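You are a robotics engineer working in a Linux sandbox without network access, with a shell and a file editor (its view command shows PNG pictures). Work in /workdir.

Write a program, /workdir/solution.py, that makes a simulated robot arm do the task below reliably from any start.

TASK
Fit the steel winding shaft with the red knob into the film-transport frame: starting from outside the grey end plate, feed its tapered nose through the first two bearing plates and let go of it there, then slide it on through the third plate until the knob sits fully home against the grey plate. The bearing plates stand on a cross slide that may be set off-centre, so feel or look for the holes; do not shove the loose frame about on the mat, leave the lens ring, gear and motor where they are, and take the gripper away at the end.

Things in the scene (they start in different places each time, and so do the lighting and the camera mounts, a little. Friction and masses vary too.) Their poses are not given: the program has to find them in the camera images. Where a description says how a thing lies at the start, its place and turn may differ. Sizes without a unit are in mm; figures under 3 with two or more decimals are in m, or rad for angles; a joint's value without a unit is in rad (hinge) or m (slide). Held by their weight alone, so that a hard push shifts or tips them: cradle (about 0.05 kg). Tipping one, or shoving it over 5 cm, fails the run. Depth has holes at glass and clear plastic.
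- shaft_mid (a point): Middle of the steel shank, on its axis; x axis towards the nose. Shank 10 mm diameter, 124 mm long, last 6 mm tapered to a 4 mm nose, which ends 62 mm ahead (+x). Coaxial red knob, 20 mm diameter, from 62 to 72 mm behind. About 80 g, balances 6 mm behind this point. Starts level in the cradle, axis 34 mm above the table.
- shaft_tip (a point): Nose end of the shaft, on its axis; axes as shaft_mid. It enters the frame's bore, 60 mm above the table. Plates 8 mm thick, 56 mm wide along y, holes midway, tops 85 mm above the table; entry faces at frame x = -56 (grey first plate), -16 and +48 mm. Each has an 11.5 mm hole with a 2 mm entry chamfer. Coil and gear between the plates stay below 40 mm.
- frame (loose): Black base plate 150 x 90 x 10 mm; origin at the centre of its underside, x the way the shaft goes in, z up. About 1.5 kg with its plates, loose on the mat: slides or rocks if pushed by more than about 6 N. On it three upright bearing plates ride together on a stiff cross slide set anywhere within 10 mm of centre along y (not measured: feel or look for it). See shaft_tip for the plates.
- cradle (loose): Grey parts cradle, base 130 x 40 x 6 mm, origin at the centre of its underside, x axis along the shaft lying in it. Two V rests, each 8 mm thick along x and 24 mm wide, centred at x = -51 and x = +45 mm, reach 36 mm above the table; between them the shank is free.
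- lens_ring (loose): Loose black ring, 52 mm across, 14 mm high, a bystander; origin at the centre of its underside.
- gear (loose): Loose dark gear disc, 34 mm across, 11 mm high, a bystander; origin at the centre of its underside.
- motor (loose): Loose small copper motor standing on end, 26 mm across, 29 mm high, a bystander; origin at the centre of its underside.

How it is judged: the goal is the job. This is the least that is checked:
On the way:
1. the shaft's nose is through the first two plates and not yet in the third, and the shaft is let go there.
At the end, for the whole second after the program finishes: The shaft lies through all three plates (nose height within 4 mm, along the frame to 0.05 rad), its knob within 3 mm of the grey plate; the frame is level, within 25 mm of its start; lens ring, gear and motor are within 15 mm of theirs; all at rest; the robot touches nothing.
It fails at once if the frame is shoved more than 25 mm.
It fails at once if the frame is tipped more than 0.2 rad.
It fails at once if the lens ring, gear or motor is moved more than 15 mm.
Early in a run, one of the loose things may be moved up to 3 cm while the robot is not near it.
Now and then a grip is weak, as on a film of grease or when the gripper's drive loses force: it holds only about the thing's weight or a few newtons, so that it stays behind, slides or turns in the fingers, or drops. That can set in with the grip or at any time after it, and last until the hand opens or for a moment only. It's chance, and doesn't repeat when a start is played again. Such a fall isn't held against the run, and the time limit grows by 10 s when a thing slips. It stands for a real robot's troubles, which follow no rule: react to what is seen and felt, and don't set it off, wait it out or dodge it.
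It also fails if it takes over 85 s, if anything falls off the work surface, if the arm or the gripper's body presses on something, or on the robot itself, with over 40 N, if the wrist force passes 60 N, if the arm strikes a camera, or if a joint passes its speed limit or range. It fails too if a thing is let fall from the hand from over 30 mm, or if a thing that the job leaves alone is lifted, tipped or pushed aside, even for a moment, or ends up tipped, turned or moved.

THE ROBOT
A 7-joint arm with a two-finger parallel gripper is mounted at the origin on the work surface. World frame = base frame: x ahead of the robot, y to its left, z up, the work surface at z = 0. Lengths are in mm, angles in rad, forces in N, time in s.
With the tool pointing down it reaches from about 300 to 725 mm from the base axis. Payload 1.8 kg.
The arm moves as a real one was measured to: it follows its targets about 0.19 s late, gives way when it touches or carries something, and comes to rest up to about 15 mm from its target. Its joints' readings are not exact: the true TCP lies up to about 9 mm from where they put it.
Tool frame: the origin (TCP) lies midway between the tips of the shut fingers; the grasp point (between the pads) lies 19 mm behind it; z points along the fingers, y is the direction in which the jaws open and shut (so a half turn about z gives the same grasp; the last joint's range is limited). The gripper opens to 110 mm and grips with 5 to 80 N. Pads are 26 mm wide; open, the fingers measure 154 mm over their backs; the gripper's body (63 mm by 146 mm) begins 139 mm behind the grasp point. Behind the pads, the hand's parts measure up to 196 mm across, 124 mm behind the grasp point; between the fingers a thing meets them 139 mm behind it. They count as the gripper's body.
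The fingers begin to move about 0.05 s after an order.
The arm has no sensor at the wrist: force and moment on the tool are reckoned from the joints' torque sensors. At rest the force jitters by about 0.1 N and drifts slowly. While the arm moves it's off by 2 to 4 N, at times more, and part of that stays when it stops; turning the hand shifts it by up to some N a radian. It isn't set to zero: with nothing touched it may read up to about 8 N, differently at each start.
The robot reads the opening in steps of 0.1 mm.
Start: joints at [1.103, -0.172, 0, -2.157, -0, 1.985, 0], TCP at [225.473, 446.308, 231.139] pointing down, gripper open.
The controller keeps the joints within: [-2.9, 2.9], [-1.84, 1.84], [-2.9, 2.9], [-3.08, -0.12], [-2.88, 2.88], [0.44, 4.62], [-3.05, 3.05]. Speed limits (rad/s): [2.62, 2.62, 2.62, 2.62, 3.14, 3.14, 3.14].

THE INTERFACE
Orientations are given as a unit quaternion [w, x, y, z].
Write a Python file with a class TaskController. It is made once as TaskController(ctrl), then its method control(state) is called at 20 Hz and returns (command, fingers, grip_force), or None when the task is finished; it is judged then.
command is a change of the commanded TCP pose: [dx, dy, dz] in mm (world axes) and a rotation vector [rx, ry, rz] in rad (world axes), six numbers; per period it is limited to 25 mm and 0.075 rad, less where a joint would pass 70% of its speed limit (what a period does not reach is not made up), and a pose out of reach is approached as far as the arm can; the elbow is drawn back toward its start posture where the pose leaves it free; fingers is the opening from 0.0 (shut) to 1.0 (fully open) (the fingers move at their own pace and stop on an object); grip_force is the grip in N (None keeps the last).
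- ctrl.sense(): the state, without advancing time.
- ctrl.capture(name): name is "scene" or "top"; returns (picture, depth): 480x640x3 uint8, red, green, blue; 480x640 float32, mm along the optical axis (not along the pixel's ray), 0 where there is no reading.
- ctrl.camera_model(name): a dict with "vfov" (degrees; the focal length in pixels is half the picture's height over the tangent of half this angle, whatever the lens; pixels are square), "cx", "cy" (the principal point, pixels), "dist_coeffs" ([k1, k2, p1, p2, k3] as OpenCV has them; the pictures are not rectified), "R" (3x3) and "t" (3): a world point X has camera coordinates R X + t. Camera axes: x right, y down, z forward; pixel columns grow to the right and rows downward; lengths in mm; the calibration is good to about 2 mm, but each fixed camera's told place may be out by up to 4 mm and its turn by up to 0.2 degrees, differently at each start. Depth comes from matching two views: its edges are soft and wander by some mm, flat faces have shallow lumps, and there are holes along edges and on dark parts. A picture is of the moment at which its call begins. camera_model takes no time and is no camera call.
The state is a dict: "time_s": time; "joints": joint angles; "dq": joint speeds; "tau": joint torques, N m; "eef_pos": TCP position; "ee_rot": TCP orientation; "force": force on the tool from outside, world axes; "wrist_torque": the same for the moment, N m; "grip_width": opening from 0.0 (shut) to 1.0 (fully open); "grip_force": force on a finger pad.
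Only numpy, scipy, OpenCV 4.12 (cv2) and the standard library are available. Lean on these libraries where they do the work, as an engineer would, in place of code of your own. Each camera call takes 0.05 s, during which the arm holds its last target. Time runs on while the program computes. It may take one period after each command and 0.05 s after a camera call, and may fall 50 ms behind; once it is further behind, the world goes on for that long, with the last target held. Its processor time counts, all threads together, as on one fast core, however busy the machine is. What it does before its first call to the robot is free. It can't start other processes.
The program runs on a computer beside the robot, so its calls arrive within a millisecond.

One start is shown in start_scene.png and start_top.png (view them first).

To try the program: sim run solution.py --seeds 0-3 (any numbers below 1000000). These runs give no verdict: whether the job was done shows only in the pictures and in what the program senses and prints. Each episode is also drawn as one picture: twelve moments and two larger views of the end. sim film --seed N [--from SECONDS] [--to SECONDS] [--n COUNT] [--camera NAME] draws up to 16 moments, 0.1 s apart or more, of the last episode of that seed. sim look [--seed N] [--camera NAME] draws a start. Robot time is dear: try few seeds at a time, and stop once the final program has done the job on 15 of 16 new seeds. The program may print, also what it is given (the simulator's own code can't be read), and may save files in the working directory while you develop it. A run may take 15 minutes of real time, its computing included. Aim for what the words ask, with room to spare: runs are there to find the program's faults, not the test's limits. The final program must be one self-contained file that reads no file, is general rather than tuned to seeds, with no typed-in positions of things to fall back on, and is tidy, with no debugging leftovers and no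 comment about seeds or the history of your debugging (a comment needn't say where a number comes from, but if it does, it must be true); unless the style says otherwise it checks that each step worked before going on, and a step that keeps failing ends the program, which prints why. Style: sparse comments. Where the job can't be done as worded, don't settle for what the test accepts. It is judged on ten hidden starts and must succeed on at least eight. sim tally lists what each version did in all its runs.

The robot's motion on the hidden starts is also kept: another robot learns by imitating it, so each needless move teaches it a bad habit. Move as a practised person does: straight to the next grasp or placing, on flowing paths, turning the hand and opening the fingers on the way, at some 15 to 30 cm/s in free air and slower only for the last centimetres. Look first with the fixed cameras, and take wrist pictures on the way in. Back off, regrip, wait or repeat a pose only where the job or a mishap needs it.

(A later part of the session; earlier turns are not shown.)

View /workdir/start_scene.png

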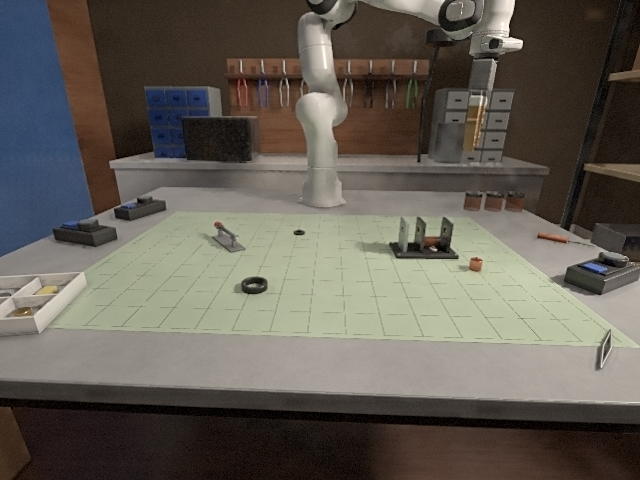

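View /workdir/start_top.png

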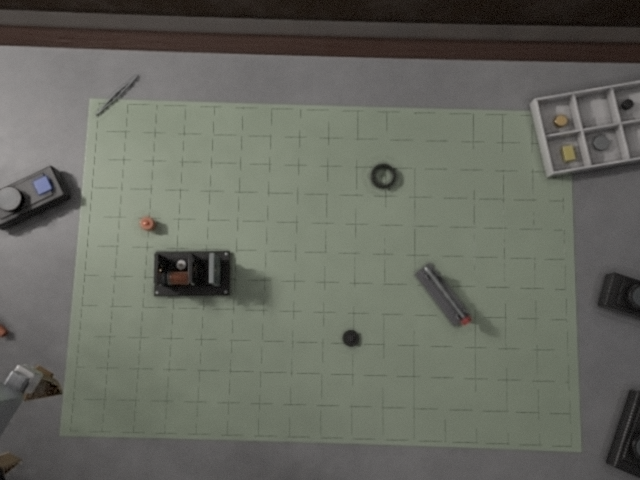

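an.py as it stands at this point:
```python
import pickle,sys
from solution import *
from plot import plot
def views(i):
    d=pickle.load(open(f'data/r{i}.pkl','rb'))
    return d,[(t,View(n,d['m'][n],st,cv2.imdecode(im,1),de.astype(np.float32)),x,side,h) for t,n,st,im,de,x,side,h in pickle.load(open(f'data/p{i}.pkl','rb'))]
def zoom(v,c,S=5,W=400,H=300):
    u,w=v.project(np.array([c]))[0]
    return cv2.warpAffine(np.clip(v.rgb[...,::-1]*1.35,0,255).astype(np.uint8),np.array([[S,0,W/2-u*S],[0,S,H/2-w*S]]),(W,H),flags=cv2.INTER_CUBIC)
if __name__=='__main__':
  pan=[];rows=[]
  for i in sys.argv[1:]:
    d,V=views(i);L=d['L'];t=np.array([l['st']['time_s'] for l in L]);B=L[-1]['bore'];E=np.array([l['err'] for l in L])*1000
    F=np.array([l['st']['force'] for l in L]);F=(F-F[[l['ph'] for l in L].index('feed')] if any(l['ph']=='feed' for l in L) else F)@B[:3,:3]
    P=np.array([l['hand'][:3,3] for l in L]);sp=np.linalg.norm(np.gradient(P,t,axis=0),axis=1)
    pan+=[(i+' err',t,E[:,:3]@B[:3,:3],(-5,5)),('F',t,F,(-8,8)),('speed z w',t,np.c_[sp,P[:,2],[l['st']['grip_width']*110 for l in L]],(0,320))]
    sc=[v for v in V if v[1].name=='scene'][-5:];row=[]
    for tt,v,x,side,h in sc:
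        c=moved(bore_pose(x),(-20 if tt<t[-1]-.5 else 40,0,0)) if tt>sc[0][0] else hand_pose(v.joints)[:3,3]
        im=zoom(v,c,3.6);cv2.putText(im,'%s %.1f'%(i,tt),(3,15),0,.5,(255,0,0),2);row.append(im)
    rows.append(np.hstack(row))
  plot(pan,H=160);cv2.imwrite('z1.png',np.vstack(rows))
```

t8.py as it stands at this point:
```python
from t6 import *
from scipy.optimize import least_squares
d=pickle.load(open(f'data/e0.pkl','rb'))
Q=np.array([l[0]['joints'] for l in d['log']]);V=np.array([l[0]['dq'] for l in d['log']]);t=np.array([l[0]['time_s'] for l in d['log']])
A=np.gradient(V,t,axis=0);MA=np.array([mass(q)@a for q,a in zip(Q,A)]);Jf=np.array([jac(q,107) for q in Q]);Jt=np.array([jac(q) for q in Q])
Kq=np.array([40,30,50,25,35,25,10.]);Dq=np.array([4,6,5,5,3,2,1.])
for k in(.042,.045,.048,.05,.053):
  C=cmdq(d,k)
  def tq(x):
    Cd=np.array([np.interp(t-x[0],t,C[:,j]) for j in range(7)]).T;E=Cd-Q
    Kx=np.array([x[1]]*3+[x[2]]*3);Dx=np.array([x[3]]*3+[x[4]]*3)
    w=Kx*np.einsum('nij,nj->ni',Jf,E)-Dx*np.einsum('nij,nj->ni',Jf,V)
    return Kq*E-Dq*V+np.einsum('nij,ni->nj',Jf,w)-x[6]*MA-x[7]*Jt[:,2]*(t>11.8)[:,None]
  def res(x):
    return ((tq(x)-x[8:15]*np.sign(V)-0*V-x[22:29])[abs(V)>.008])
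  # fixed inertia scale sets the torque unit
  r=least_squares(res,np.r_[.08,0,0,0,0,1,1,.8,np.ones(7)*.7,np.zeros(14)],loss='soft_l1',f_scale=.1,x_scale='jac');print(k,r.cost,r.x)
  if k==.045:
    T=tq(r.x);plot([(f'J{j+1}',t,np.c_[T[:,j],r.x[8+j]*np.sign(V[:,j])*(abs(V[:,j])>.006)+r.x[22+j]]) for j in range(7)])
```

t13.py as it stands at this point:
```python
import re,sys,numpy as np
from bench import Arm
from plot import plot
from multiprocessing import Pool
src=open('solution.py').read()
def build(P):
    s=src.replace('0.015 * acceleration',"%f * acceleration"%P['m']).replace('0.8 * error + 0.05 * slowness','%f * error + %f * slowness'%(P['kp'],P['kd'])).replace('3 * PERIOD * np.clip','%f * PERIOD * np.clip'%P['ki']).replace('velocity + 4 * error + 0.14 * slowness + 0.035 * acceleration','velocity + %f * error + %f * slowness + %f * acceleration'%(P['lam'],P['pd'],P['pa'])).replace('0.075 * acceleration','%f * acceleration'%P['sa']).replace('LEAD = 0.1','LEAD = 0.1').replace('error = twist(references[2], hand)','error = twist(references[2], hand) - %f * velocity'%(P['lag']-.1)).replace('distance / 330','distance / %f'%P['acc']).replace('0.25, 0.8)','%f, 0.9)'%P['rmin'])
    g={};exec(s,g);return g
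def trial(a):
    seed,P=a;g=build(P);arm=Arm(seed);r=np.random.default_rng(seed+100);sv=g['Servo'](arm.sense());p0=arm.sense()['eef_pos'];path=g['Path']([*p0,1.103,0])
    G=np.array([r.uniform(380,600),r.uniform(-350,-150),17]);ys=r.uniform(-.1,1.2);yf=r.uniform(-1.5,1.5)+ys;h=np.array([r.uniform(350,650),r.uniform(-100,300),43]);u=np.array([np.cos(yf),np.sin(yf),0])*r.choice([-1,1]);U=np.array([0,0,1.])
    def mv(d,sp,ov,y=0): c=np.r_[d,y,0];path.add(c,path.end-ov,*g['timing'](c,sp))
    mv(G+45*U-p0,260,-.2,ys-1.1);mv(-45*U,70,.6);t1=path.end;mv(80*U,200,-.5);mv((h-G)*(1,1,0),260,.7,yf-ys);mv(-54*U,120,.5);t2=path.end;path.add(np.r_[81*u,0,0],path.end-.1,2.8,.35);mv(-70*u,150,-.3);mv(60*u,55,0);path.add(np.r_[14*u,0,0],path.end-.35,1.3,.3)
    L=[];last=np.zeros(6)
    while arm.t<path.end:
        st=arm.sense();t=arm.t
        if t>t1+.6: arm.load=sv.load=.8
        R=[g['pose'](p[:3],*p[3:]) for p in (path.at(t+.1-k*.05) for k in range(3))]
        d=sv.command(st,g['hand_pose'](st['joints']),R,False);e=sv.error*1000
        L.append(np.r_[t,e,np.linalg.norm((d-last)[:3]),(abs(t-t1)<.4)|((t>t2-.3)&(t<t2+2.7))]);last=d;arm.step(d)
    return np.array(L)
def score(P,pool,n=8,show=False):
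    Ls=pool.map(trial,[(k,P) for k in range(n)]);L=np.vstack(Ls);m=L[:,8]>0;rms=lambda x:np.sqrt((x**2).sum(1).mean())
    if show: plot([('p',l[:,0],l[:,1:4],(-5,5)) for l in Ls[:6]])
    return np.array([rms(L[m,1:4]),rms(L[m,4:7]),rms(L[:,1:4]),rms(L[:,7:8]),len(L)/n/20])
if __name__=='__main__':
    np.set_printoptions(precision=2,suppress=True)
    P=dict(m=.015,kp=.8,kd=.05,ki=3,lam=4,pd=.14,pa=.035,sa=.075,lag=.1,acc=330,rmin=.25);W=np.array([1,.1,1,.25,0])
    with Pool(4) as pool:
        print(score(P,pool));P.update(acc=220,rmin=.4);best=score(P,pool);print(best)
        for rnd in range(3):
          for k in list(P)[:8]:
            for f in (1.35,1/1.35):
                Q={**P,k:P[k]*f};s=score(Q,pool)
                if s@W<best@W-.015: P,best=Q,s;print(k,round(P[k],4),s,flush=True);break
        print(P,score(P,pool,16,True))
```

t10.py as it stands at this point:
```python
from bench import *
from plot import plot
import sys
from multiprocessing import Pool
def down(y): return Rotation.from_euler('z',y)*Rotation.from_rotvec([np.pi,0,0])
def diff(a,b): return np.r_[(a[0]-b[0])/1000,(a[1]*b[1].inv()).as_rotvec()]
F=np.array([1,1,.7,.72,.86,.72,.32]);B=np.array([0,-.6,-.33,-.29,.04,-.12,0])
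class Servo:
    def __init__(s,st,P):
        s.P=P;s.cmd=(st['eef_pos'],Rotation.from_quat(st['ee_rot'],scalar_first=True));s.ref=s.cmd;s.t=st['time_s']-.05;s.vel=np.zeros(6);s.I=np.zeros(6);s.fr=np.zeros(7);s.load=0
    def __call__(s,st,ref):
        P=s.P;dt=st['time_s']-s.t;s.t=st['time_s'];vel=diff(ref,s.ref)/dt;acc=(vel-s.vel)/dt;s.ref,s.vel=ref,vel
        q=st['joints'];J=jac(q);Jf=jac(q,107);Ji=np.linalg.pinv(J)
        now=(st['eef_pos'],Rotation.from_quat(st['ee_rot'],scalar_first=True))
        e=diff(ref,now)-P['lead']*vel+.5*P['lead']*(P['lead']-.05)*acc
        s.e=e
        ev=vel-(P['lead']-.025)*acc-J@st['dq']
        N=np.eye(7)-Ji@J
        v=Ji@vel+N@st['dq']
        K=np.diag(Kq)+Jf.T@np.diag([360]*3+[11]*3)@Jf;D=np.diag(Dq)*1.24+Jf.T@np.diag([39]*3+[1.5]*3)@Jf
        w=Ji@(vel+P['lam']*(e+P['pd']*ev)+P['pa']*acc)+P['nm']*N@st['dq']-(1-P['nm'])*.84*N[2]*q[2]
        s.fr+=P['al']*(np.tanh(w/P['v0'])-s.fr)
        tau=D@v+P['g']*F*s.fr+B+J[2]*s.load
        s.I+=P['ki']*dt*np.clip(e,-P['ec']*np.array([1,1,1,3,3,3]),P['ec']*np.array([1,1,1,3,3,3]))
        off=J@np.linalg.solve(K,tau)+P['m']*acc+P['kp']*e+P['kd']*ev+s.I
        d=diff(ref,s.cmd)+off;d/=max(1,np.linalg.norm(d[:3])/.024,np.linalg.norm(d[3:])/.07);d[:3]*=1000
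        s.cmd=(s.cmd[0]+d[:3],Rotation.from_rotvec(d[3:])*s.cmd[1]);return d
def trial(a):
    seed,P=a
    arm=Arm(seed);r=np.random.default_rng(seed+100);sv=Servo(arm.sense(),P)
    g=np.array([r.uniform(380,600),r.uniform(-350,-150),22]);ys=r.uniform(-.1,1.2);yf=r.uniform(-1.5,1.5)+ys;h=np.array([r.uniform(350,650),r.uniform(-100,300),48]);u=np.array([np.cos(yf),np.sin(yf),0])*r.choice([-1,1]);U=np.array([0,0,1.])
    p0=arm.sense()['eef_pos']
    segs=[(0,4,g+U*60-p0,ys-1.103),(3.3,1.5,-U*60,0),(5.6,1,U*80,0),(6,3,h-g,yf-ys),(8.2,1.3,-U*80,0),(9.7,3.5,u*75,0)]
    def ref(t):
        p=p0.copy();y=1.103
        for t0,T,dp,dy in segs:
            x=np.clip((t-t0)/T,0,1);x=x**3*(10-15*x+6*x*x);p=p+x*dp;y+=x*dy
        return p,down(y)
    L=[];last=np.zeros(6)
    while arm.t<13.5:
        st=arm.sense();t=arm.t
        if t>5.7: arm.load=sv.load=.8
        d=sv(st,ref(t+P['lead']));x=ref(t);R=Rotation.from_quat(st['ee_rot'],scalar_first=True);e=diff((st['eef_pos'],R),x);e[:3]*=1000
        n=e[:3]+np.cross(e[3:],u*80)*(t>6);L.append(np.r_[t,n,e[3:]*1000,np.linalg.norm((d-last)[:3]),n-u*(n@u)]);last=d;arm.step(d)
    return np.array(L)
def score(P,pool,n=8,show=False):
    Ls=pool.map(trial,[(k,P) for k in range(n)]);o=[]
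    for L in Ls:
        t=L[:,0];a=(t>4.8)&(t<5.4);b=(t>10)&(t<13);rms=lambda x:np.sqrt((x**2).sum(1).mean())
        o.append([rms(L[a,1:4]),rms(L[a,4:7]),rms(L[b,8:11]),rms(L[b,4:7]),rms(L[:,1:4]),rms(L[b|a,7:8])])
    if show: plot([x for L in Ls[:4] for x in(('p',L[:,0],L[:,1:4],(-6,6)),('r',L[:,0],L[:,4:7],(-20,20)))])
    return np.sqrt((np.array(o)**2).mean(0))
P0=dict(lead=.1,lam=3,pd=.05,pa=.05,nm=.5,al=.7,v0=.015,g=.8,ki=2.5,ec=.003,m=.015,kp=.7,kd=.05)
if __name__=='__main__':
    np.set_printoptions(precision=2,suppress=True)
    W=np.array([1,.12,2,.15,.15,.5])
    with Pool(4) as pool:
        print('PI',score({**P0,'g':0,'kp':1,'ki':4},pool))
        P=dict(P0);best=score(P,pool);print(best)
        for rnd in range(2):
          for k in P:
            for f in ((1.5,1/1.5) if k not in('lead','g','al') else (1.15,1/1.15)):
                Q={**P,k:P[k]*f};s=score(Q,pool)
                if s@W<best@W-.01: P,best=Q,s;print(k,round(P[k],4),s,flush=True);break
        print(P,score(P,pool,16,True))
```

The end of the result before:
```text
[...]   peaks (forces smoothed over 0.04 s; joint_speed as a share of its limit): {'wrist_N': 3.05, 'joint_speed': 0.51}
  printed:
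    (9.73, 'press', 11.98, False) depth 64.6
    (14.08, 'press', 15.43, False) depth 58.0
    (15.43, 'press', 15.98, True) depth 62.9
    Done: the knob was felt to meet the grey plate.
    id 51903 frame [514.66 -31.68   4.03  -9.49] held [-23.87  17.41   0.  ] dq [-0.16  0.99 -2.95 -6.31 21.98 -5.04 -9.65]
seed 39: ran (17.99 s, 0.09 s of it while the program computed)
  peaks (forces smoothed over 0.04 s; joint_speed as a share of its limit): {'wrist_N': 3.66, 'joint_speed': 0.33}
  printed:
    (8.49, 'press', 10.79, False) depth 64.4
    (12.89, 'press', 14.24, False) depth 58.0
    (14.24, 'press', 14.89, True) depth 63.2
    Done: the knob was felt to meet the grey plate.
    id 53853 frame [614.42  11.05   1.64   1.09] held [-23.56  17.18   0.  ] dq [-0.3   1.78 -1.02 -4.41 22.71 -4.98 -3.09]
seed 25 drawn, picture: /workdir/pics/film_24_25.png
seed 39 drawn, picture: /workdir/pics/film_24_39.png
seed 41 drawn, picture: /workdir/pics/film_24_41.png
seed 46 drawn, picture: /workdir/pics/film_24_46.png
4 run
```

```bash
cd /workdir; cat > t16.py <<'E'
from an import *
np.set_printoptions(precision=2,suppress=True,linewidth=220)
rows=[]
for i in sys.argv[1:]:
    d,V=views(i);top,sc=V[0][1],V[1][1];T=Tracker();sup=[];u=T.update
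    def up(*a,**k): r=u(*a,**k);sup.append(r);print(T.x[19:23]);return r
    T.update=up;print(T.survey(top,sc),np.array(sup));m=top.matness();print(rough_frame(top,T.mat&(m<=.6)))
    c=np.r_[T.x[FRAME[:2]],30] if T.x[19] else np.array([700,20,30.])
    r=[zoom(top,c,4,480,400),zoom(sc,c,3,480,400)]
    if T.x[19]:
      for im,v,S in zip(r,(top,sc),(4,3)):
        for p in Edges(v,frame_solids,T.x,FRAME,creases=v is top).pixels: cv2.circle(im,tuple(np.round((p-v.project(c[None])[0])*S+(240,200)).astype(int)),1,(0,0,255),-1)
    top.rgb=np.dstack([m*180]*3);r.append(zoom(top,c,4,480,400));top.rgb=cv2.applyColorMap(np.clip((1260-top.depth)*1.3,0,255).astype(np.uint8),cv2.COLORMAP_JET)[...,::-1]/1.35;r.append(zoom(top,c,4,480,400));rows.append(np.hstack(r))
cv2.imwrite('z.png',np.vstack(rows))
E
python3 t16.py 52256 51969
```

View /workdir/z.png

```text
the frame []
None
[701.98  75.97   3.09   6.85]
[701.39  75.57   3.09  17.15]
[699.77  80.58   3.09  17.15]
[700.09  80.37   3.09  17.14]
[700.06  80.58   3.09  16.93]
None [0.95 0.44 0.66 0.51 0.72]
[704.36  75.7    3.09   6.85]
```

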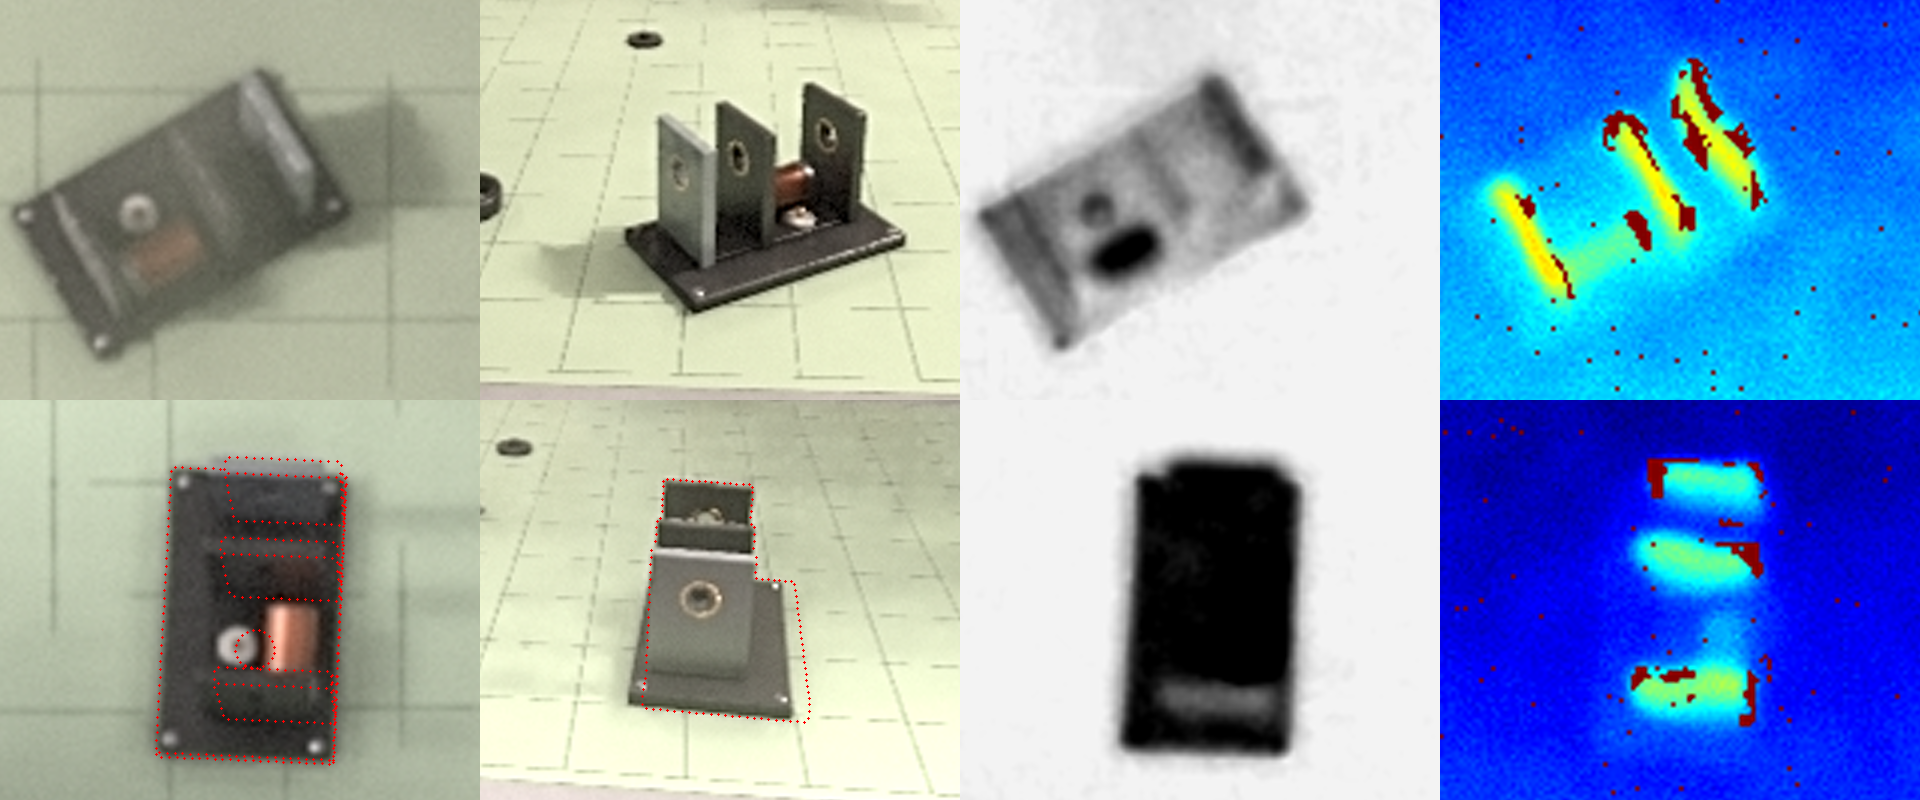

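```bash
cd /workdir; cat > t17.py <<'E'
from an import *
d,V=views(sys.argv[1]);ims=[]
for t,v,x,side,h in V:
    if v.name=='scene' and t>6:
        im=zoom(v,np.array([720,80,50.]),2.6,390,330);cv2.putText(im,'%.1f'%t,(3,15),0,.5,(255,0,0),2);ims.append(im)
ims=[zoom(V[1][1],np.array([720,80,50.]),2.6,390,330)]+ims;ims+=[ims[0]*0]*(-len(ims)%5);cv2.imwrite('z1.png',np.vstack([np.hstack(ims[i:i+5]) for i in range(0,len(ims),5)]))
E
python3 an.py 51969 51903; python3 t17.py 51969
```

View /workdir/z1.png

View /workdir/z.png

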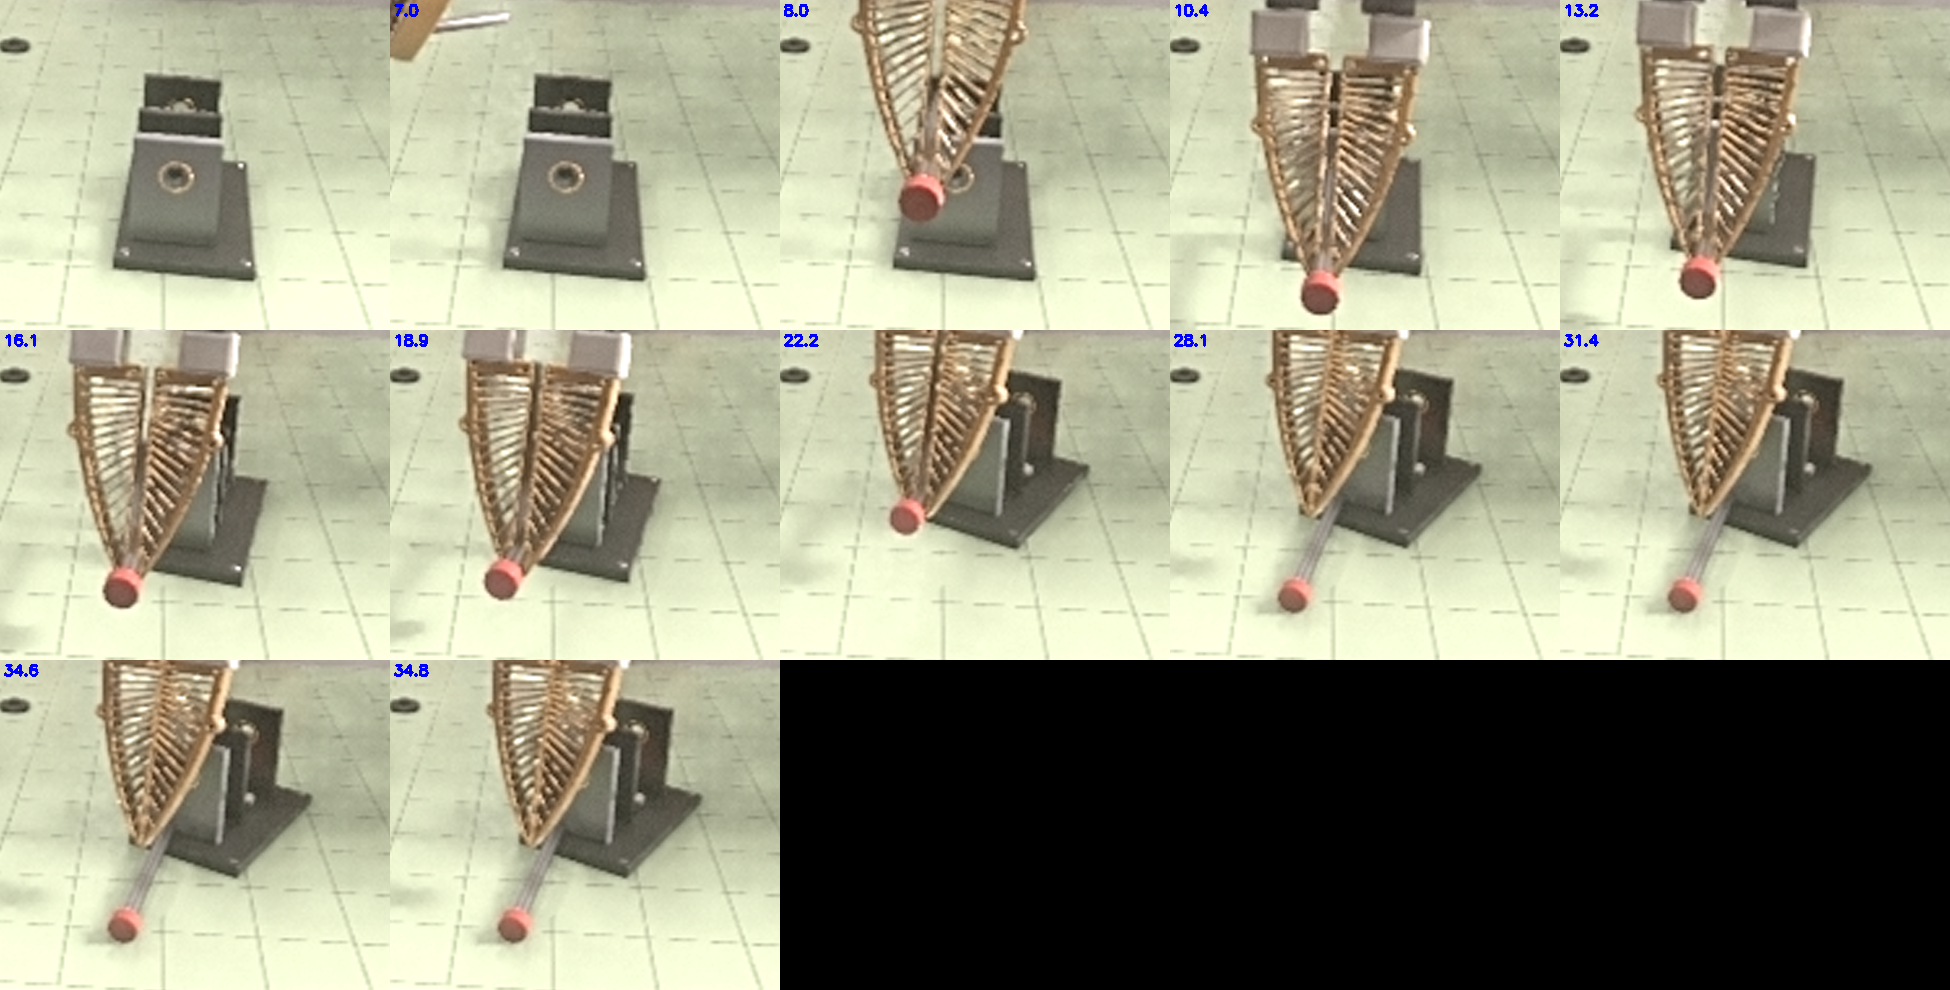

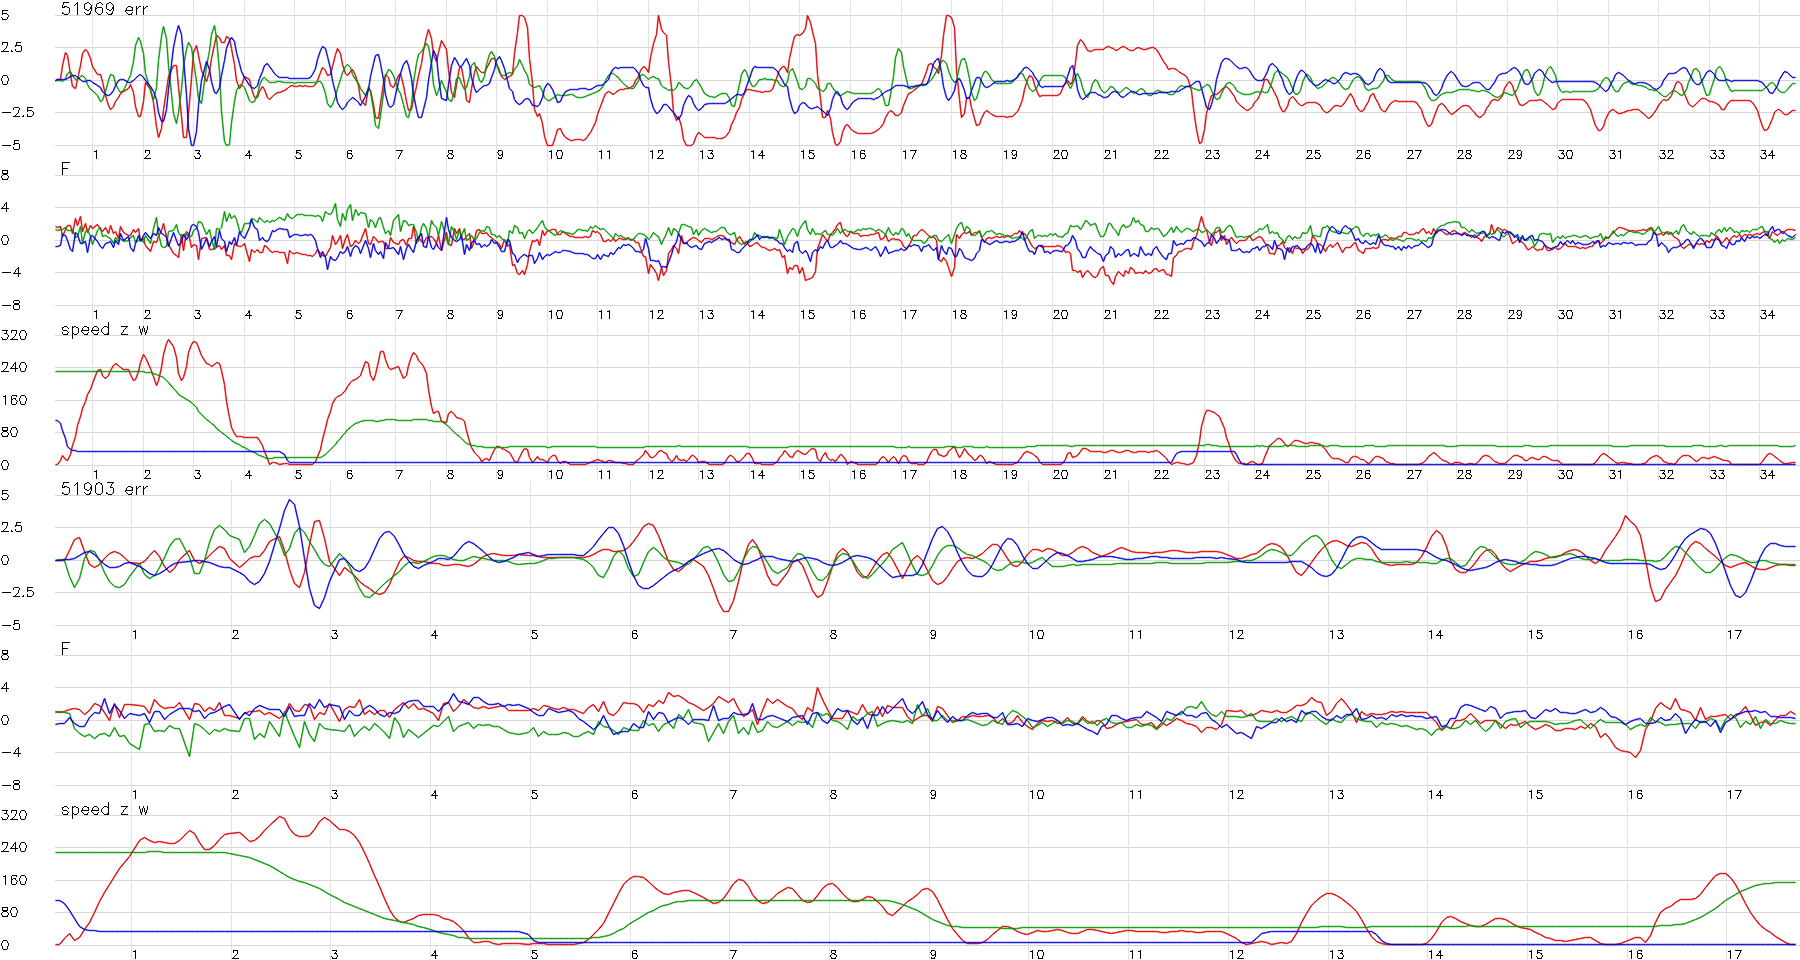

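```bash
cd /workdir; cat > t18.py <<'E'
from an import *
np.set_printoptions(precision=2,suppress=True,linewidth=220)
pan=[]
for i in sys.argv[1:]:
    L=pickle.load(open(f'data/r{i}.pkl','rb'))['L'];k=[l['ph'] for l in L].index('feed');L=L[k:k+190];t=np.array([l['st']['time_s'] for l in L]);u=L[0]['bore'][:3,0]
    J=np.array([jacobian(links(l['st']['joints']),TOOL-17) for l in L]);J0=np.array([jacobian(links(l['st']['joints']),TOOL) for l in L]);W=np.array([np.r_[l['st']['force'],l['st']['wrist_torque']] for l in L])
    tau=np.einsum('nij,ni->nj',J0,W);tau-=tau[6:12].mean(0);print(i,tau[8:50].std(0))
    w=1/np.array([.2,.25,.2,.15,.06,.06,.05])
    F=np.array([np.linalg.lstsq(j[:3].T*w[:,None],x*w)[0] for j,x in zip(J,tau)])@u;F0=(W[:,:3]-W[6:12,:3].mean(0))@u
    pan.append((i,t,np.c_[-F0,-F,[1000*l['err'][:3]@u for l in L]],(-3,6)))
plot(pan,H=240)
E
python3 t18.py 54271 54080 54490 52497 51903 53853 51969
python3 - <<'E'
t=open('/workdir/t13.py').read()
t=t.replace("'0.8 * error + 0.05 * slowness'","'0.9 * error + 0.08 * slowness'")
t=t.replace("d=sv.command(st,g['hand_pose'](st['joints']),R,False)","n=len(L);pz=n%13==12 and (t<t1-.5 or t1+1<t<t2-.6);d=sv.command(st,g['hand_pose'](st['joints']),R,pz)")
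t=t.replace("last=d;arm.step(d)","last=d;arm.step(d);pz and arm.step()")
t=t.replace("arm=Arm(seed);","arm=Arm(seed);arm.delay+=.01;")
t=t.replace("len(L)/n/20])","rms(np.diff(L[:,1:4],axis=0))*20])")
t=t.replace("W=np.array([1,.1,1,.25,0])","W=np.array([1,.05,.3,.25,.15])").replace("rnd in range(3)","rnd in range(2)")
t=t.replace("print(score(P,pool));P.update(acc=220,rmin=.4)","print(score({**P,'kp':.9,'kd':.08},pool))")
open('/workdir/t13.py','w').write(t.replace("plot([('p',l[:,0],l[:,1:4],(-5,5)) for l in Ls[:6]])","plot([('p',l[:,0],l[:,1:4],(-5,5)) for l in Ls[:6]],'z1.png')"))
E
OMP_NUM_THREADS=1 python3 t13.py
```

View /workdir/z.png

```text
54271 [0.36 0.34 0.39 0.44 0.22 0.28 0.04]
54080 [0.42 0.44 0.44 0.46 0.17 0.27 0.03]
54490 [0.42 0.45 0.44 0.55 0.09 0.31 0.06]
52497 [0.2  0.26 0.12 0.4  0.1  0.21 0.03]
51903 [0.33 0.43 0.34 0.44 0.08 0.16 0.03]
53853 [0.36 0.44 0.41 0.49 0.17 0.28 0.08]
51969 [0.59 0.91 0.55 1.08 0.15 0.77 0.04]
multiprocessing.pool.RemoteTraceback: 
"""
Traceback (most recent call last):
  File "/workdir/t13.py", line 10, in trial
    seed,P=a;g=build(P);arm=Arm(seed);arm.delay+=.01;r=np.random.default_rng(seed+100);sv=g['Servo'](arm.sense());p0=arm.sense()['eef_pos'];path=g['Path']([*p0,1.103,0])
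                                                                                                                                                 ~~~~~~~~~^^^^^^^^^^^^^^^
  File "<string>", line 579, in __init__
TypeError: list indices must be integers or slices, not tuple
"""

The above exception was the direct cause of the following exception:

Traceback (most recent call last):
  File "/workdir/t13.py", line 30, in <module>
    print(score({**P,'kp':.9,'kd':.08},pool));best=score(P,pool);print(best)
          ~~~~~^^^^^^^^^^^^^^^^^^^^^^^^^^^^^
  File "/workdir/t13.py", line 23, in score
    Ls=pool.map(trial,[(k,P) for k in range(n)]);L=np.vstack(Ls);m=L[:,8]>0;rms=lambda x:np.sqrt((x**2).sum(1).mean())
TypeError: list indices must be integers or slices, not tuple
```

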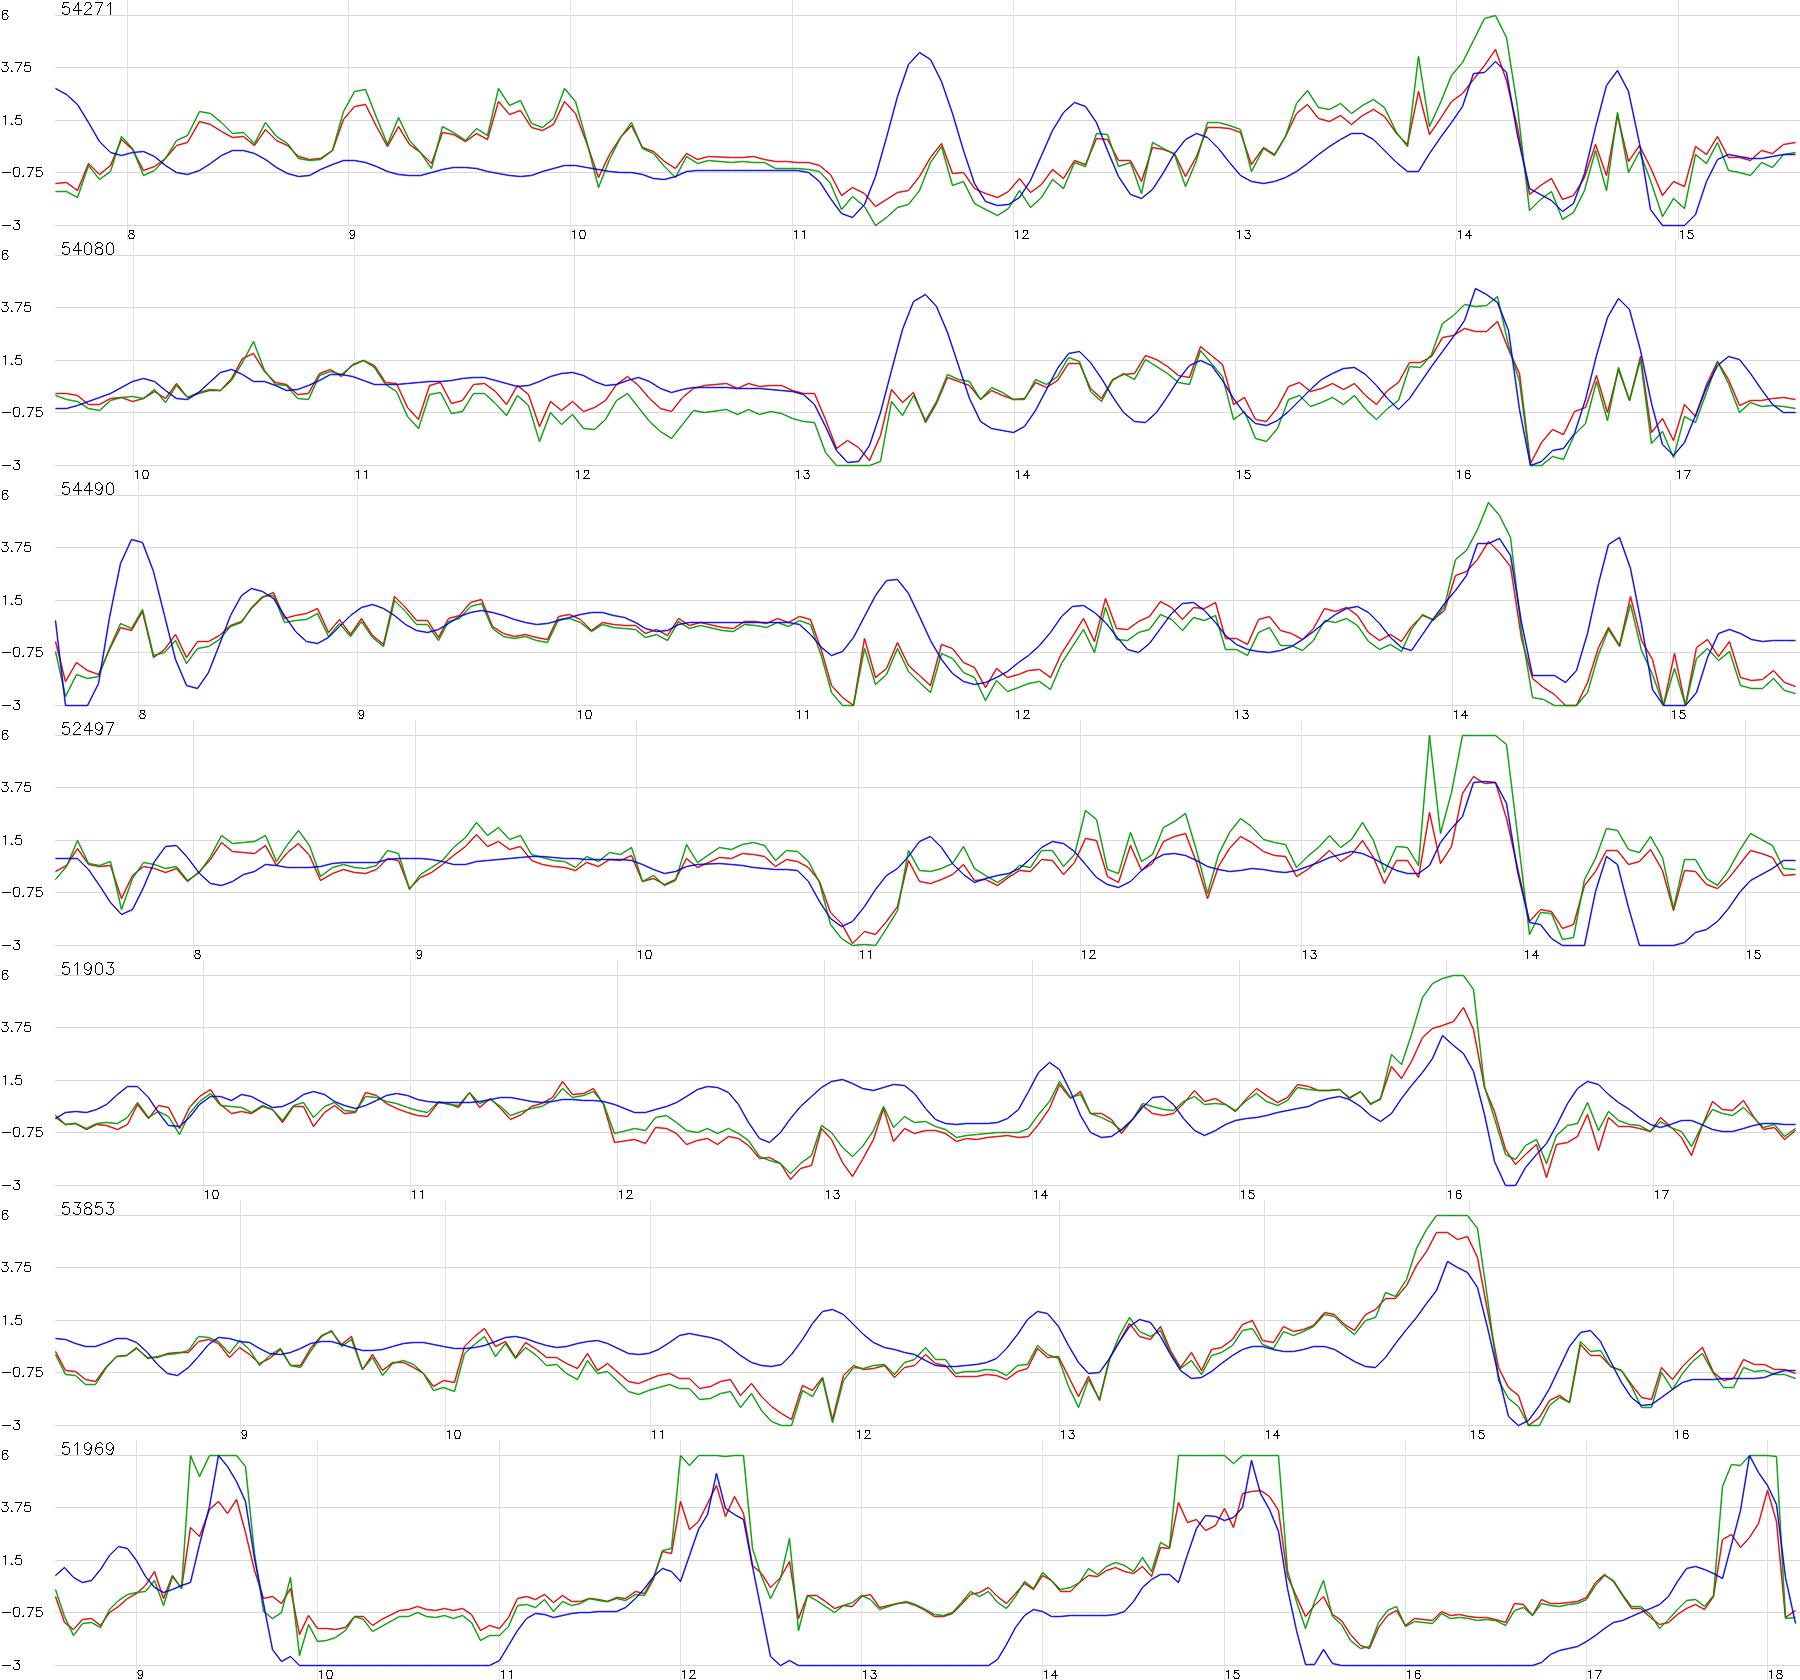

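```bash
cd /workdir; cat > t18.py <<'E'
from an import *
pan=[]
for i in sys.argv[1:]:
    L=pickle.load(open(f'data/r{i}.pkl','rb'))['L'];k=[l['ph'] for l in L].index('feed');L=L[k:k+190];t=np.array([l['st']['time_s'] for l in L]);B=L[0]['bore'][:3,:3]
    W=np.array([np.r_[l['st']['force']@B,l['st']['wrist_torque']@B] for l in L]);W-=W[6:12].mean(0)
    pan.append((i,t,np.c_[-W[:,0],W[:,4]/.225,W[:,3]/.225],(-3,6)))
plot(pan,H=240)
E
python3 t18.py 54271 54080 54490 52497 51903 53853 51969; sed -i "s/g\['Path'\](\[\*p0,1.103,0\])/g['Path'](g['hand_pose'](arm.q))/" t13.py; OMP_NUM_THREADS=1 python3 t13.py
```

View /workdir/z.png

```text
[ 0.86  2.62  1.42  2.12 12.14]
[ 0.96  2.75  1.52  1.97 11.69]
kp 0.5926 [ 0.99  3.02  1.59  1.95 11.11]
kd 0.0675 [ 0.93  3.    1.54  2.   10.97]
ki 2.2222 [ 0.94  3.13  1.57  2.   10.64]
sa 0.0556 [ 0.94  3.18  1.54  2.01 10.61]
{'m': 0.015, 'kp': 0.5925925925925926, 'kd': 0.0675, 'ki': 2.2222222222222223, 'lam': 4, 'pd': 0.14, 'pa': 0.035, 'sa': 0.05555555555555555, 'lag': 0.1, 'acc': 330, 'rmin': 0.25} [ 0.95  3.23  1.58  2.03 10.81]
```

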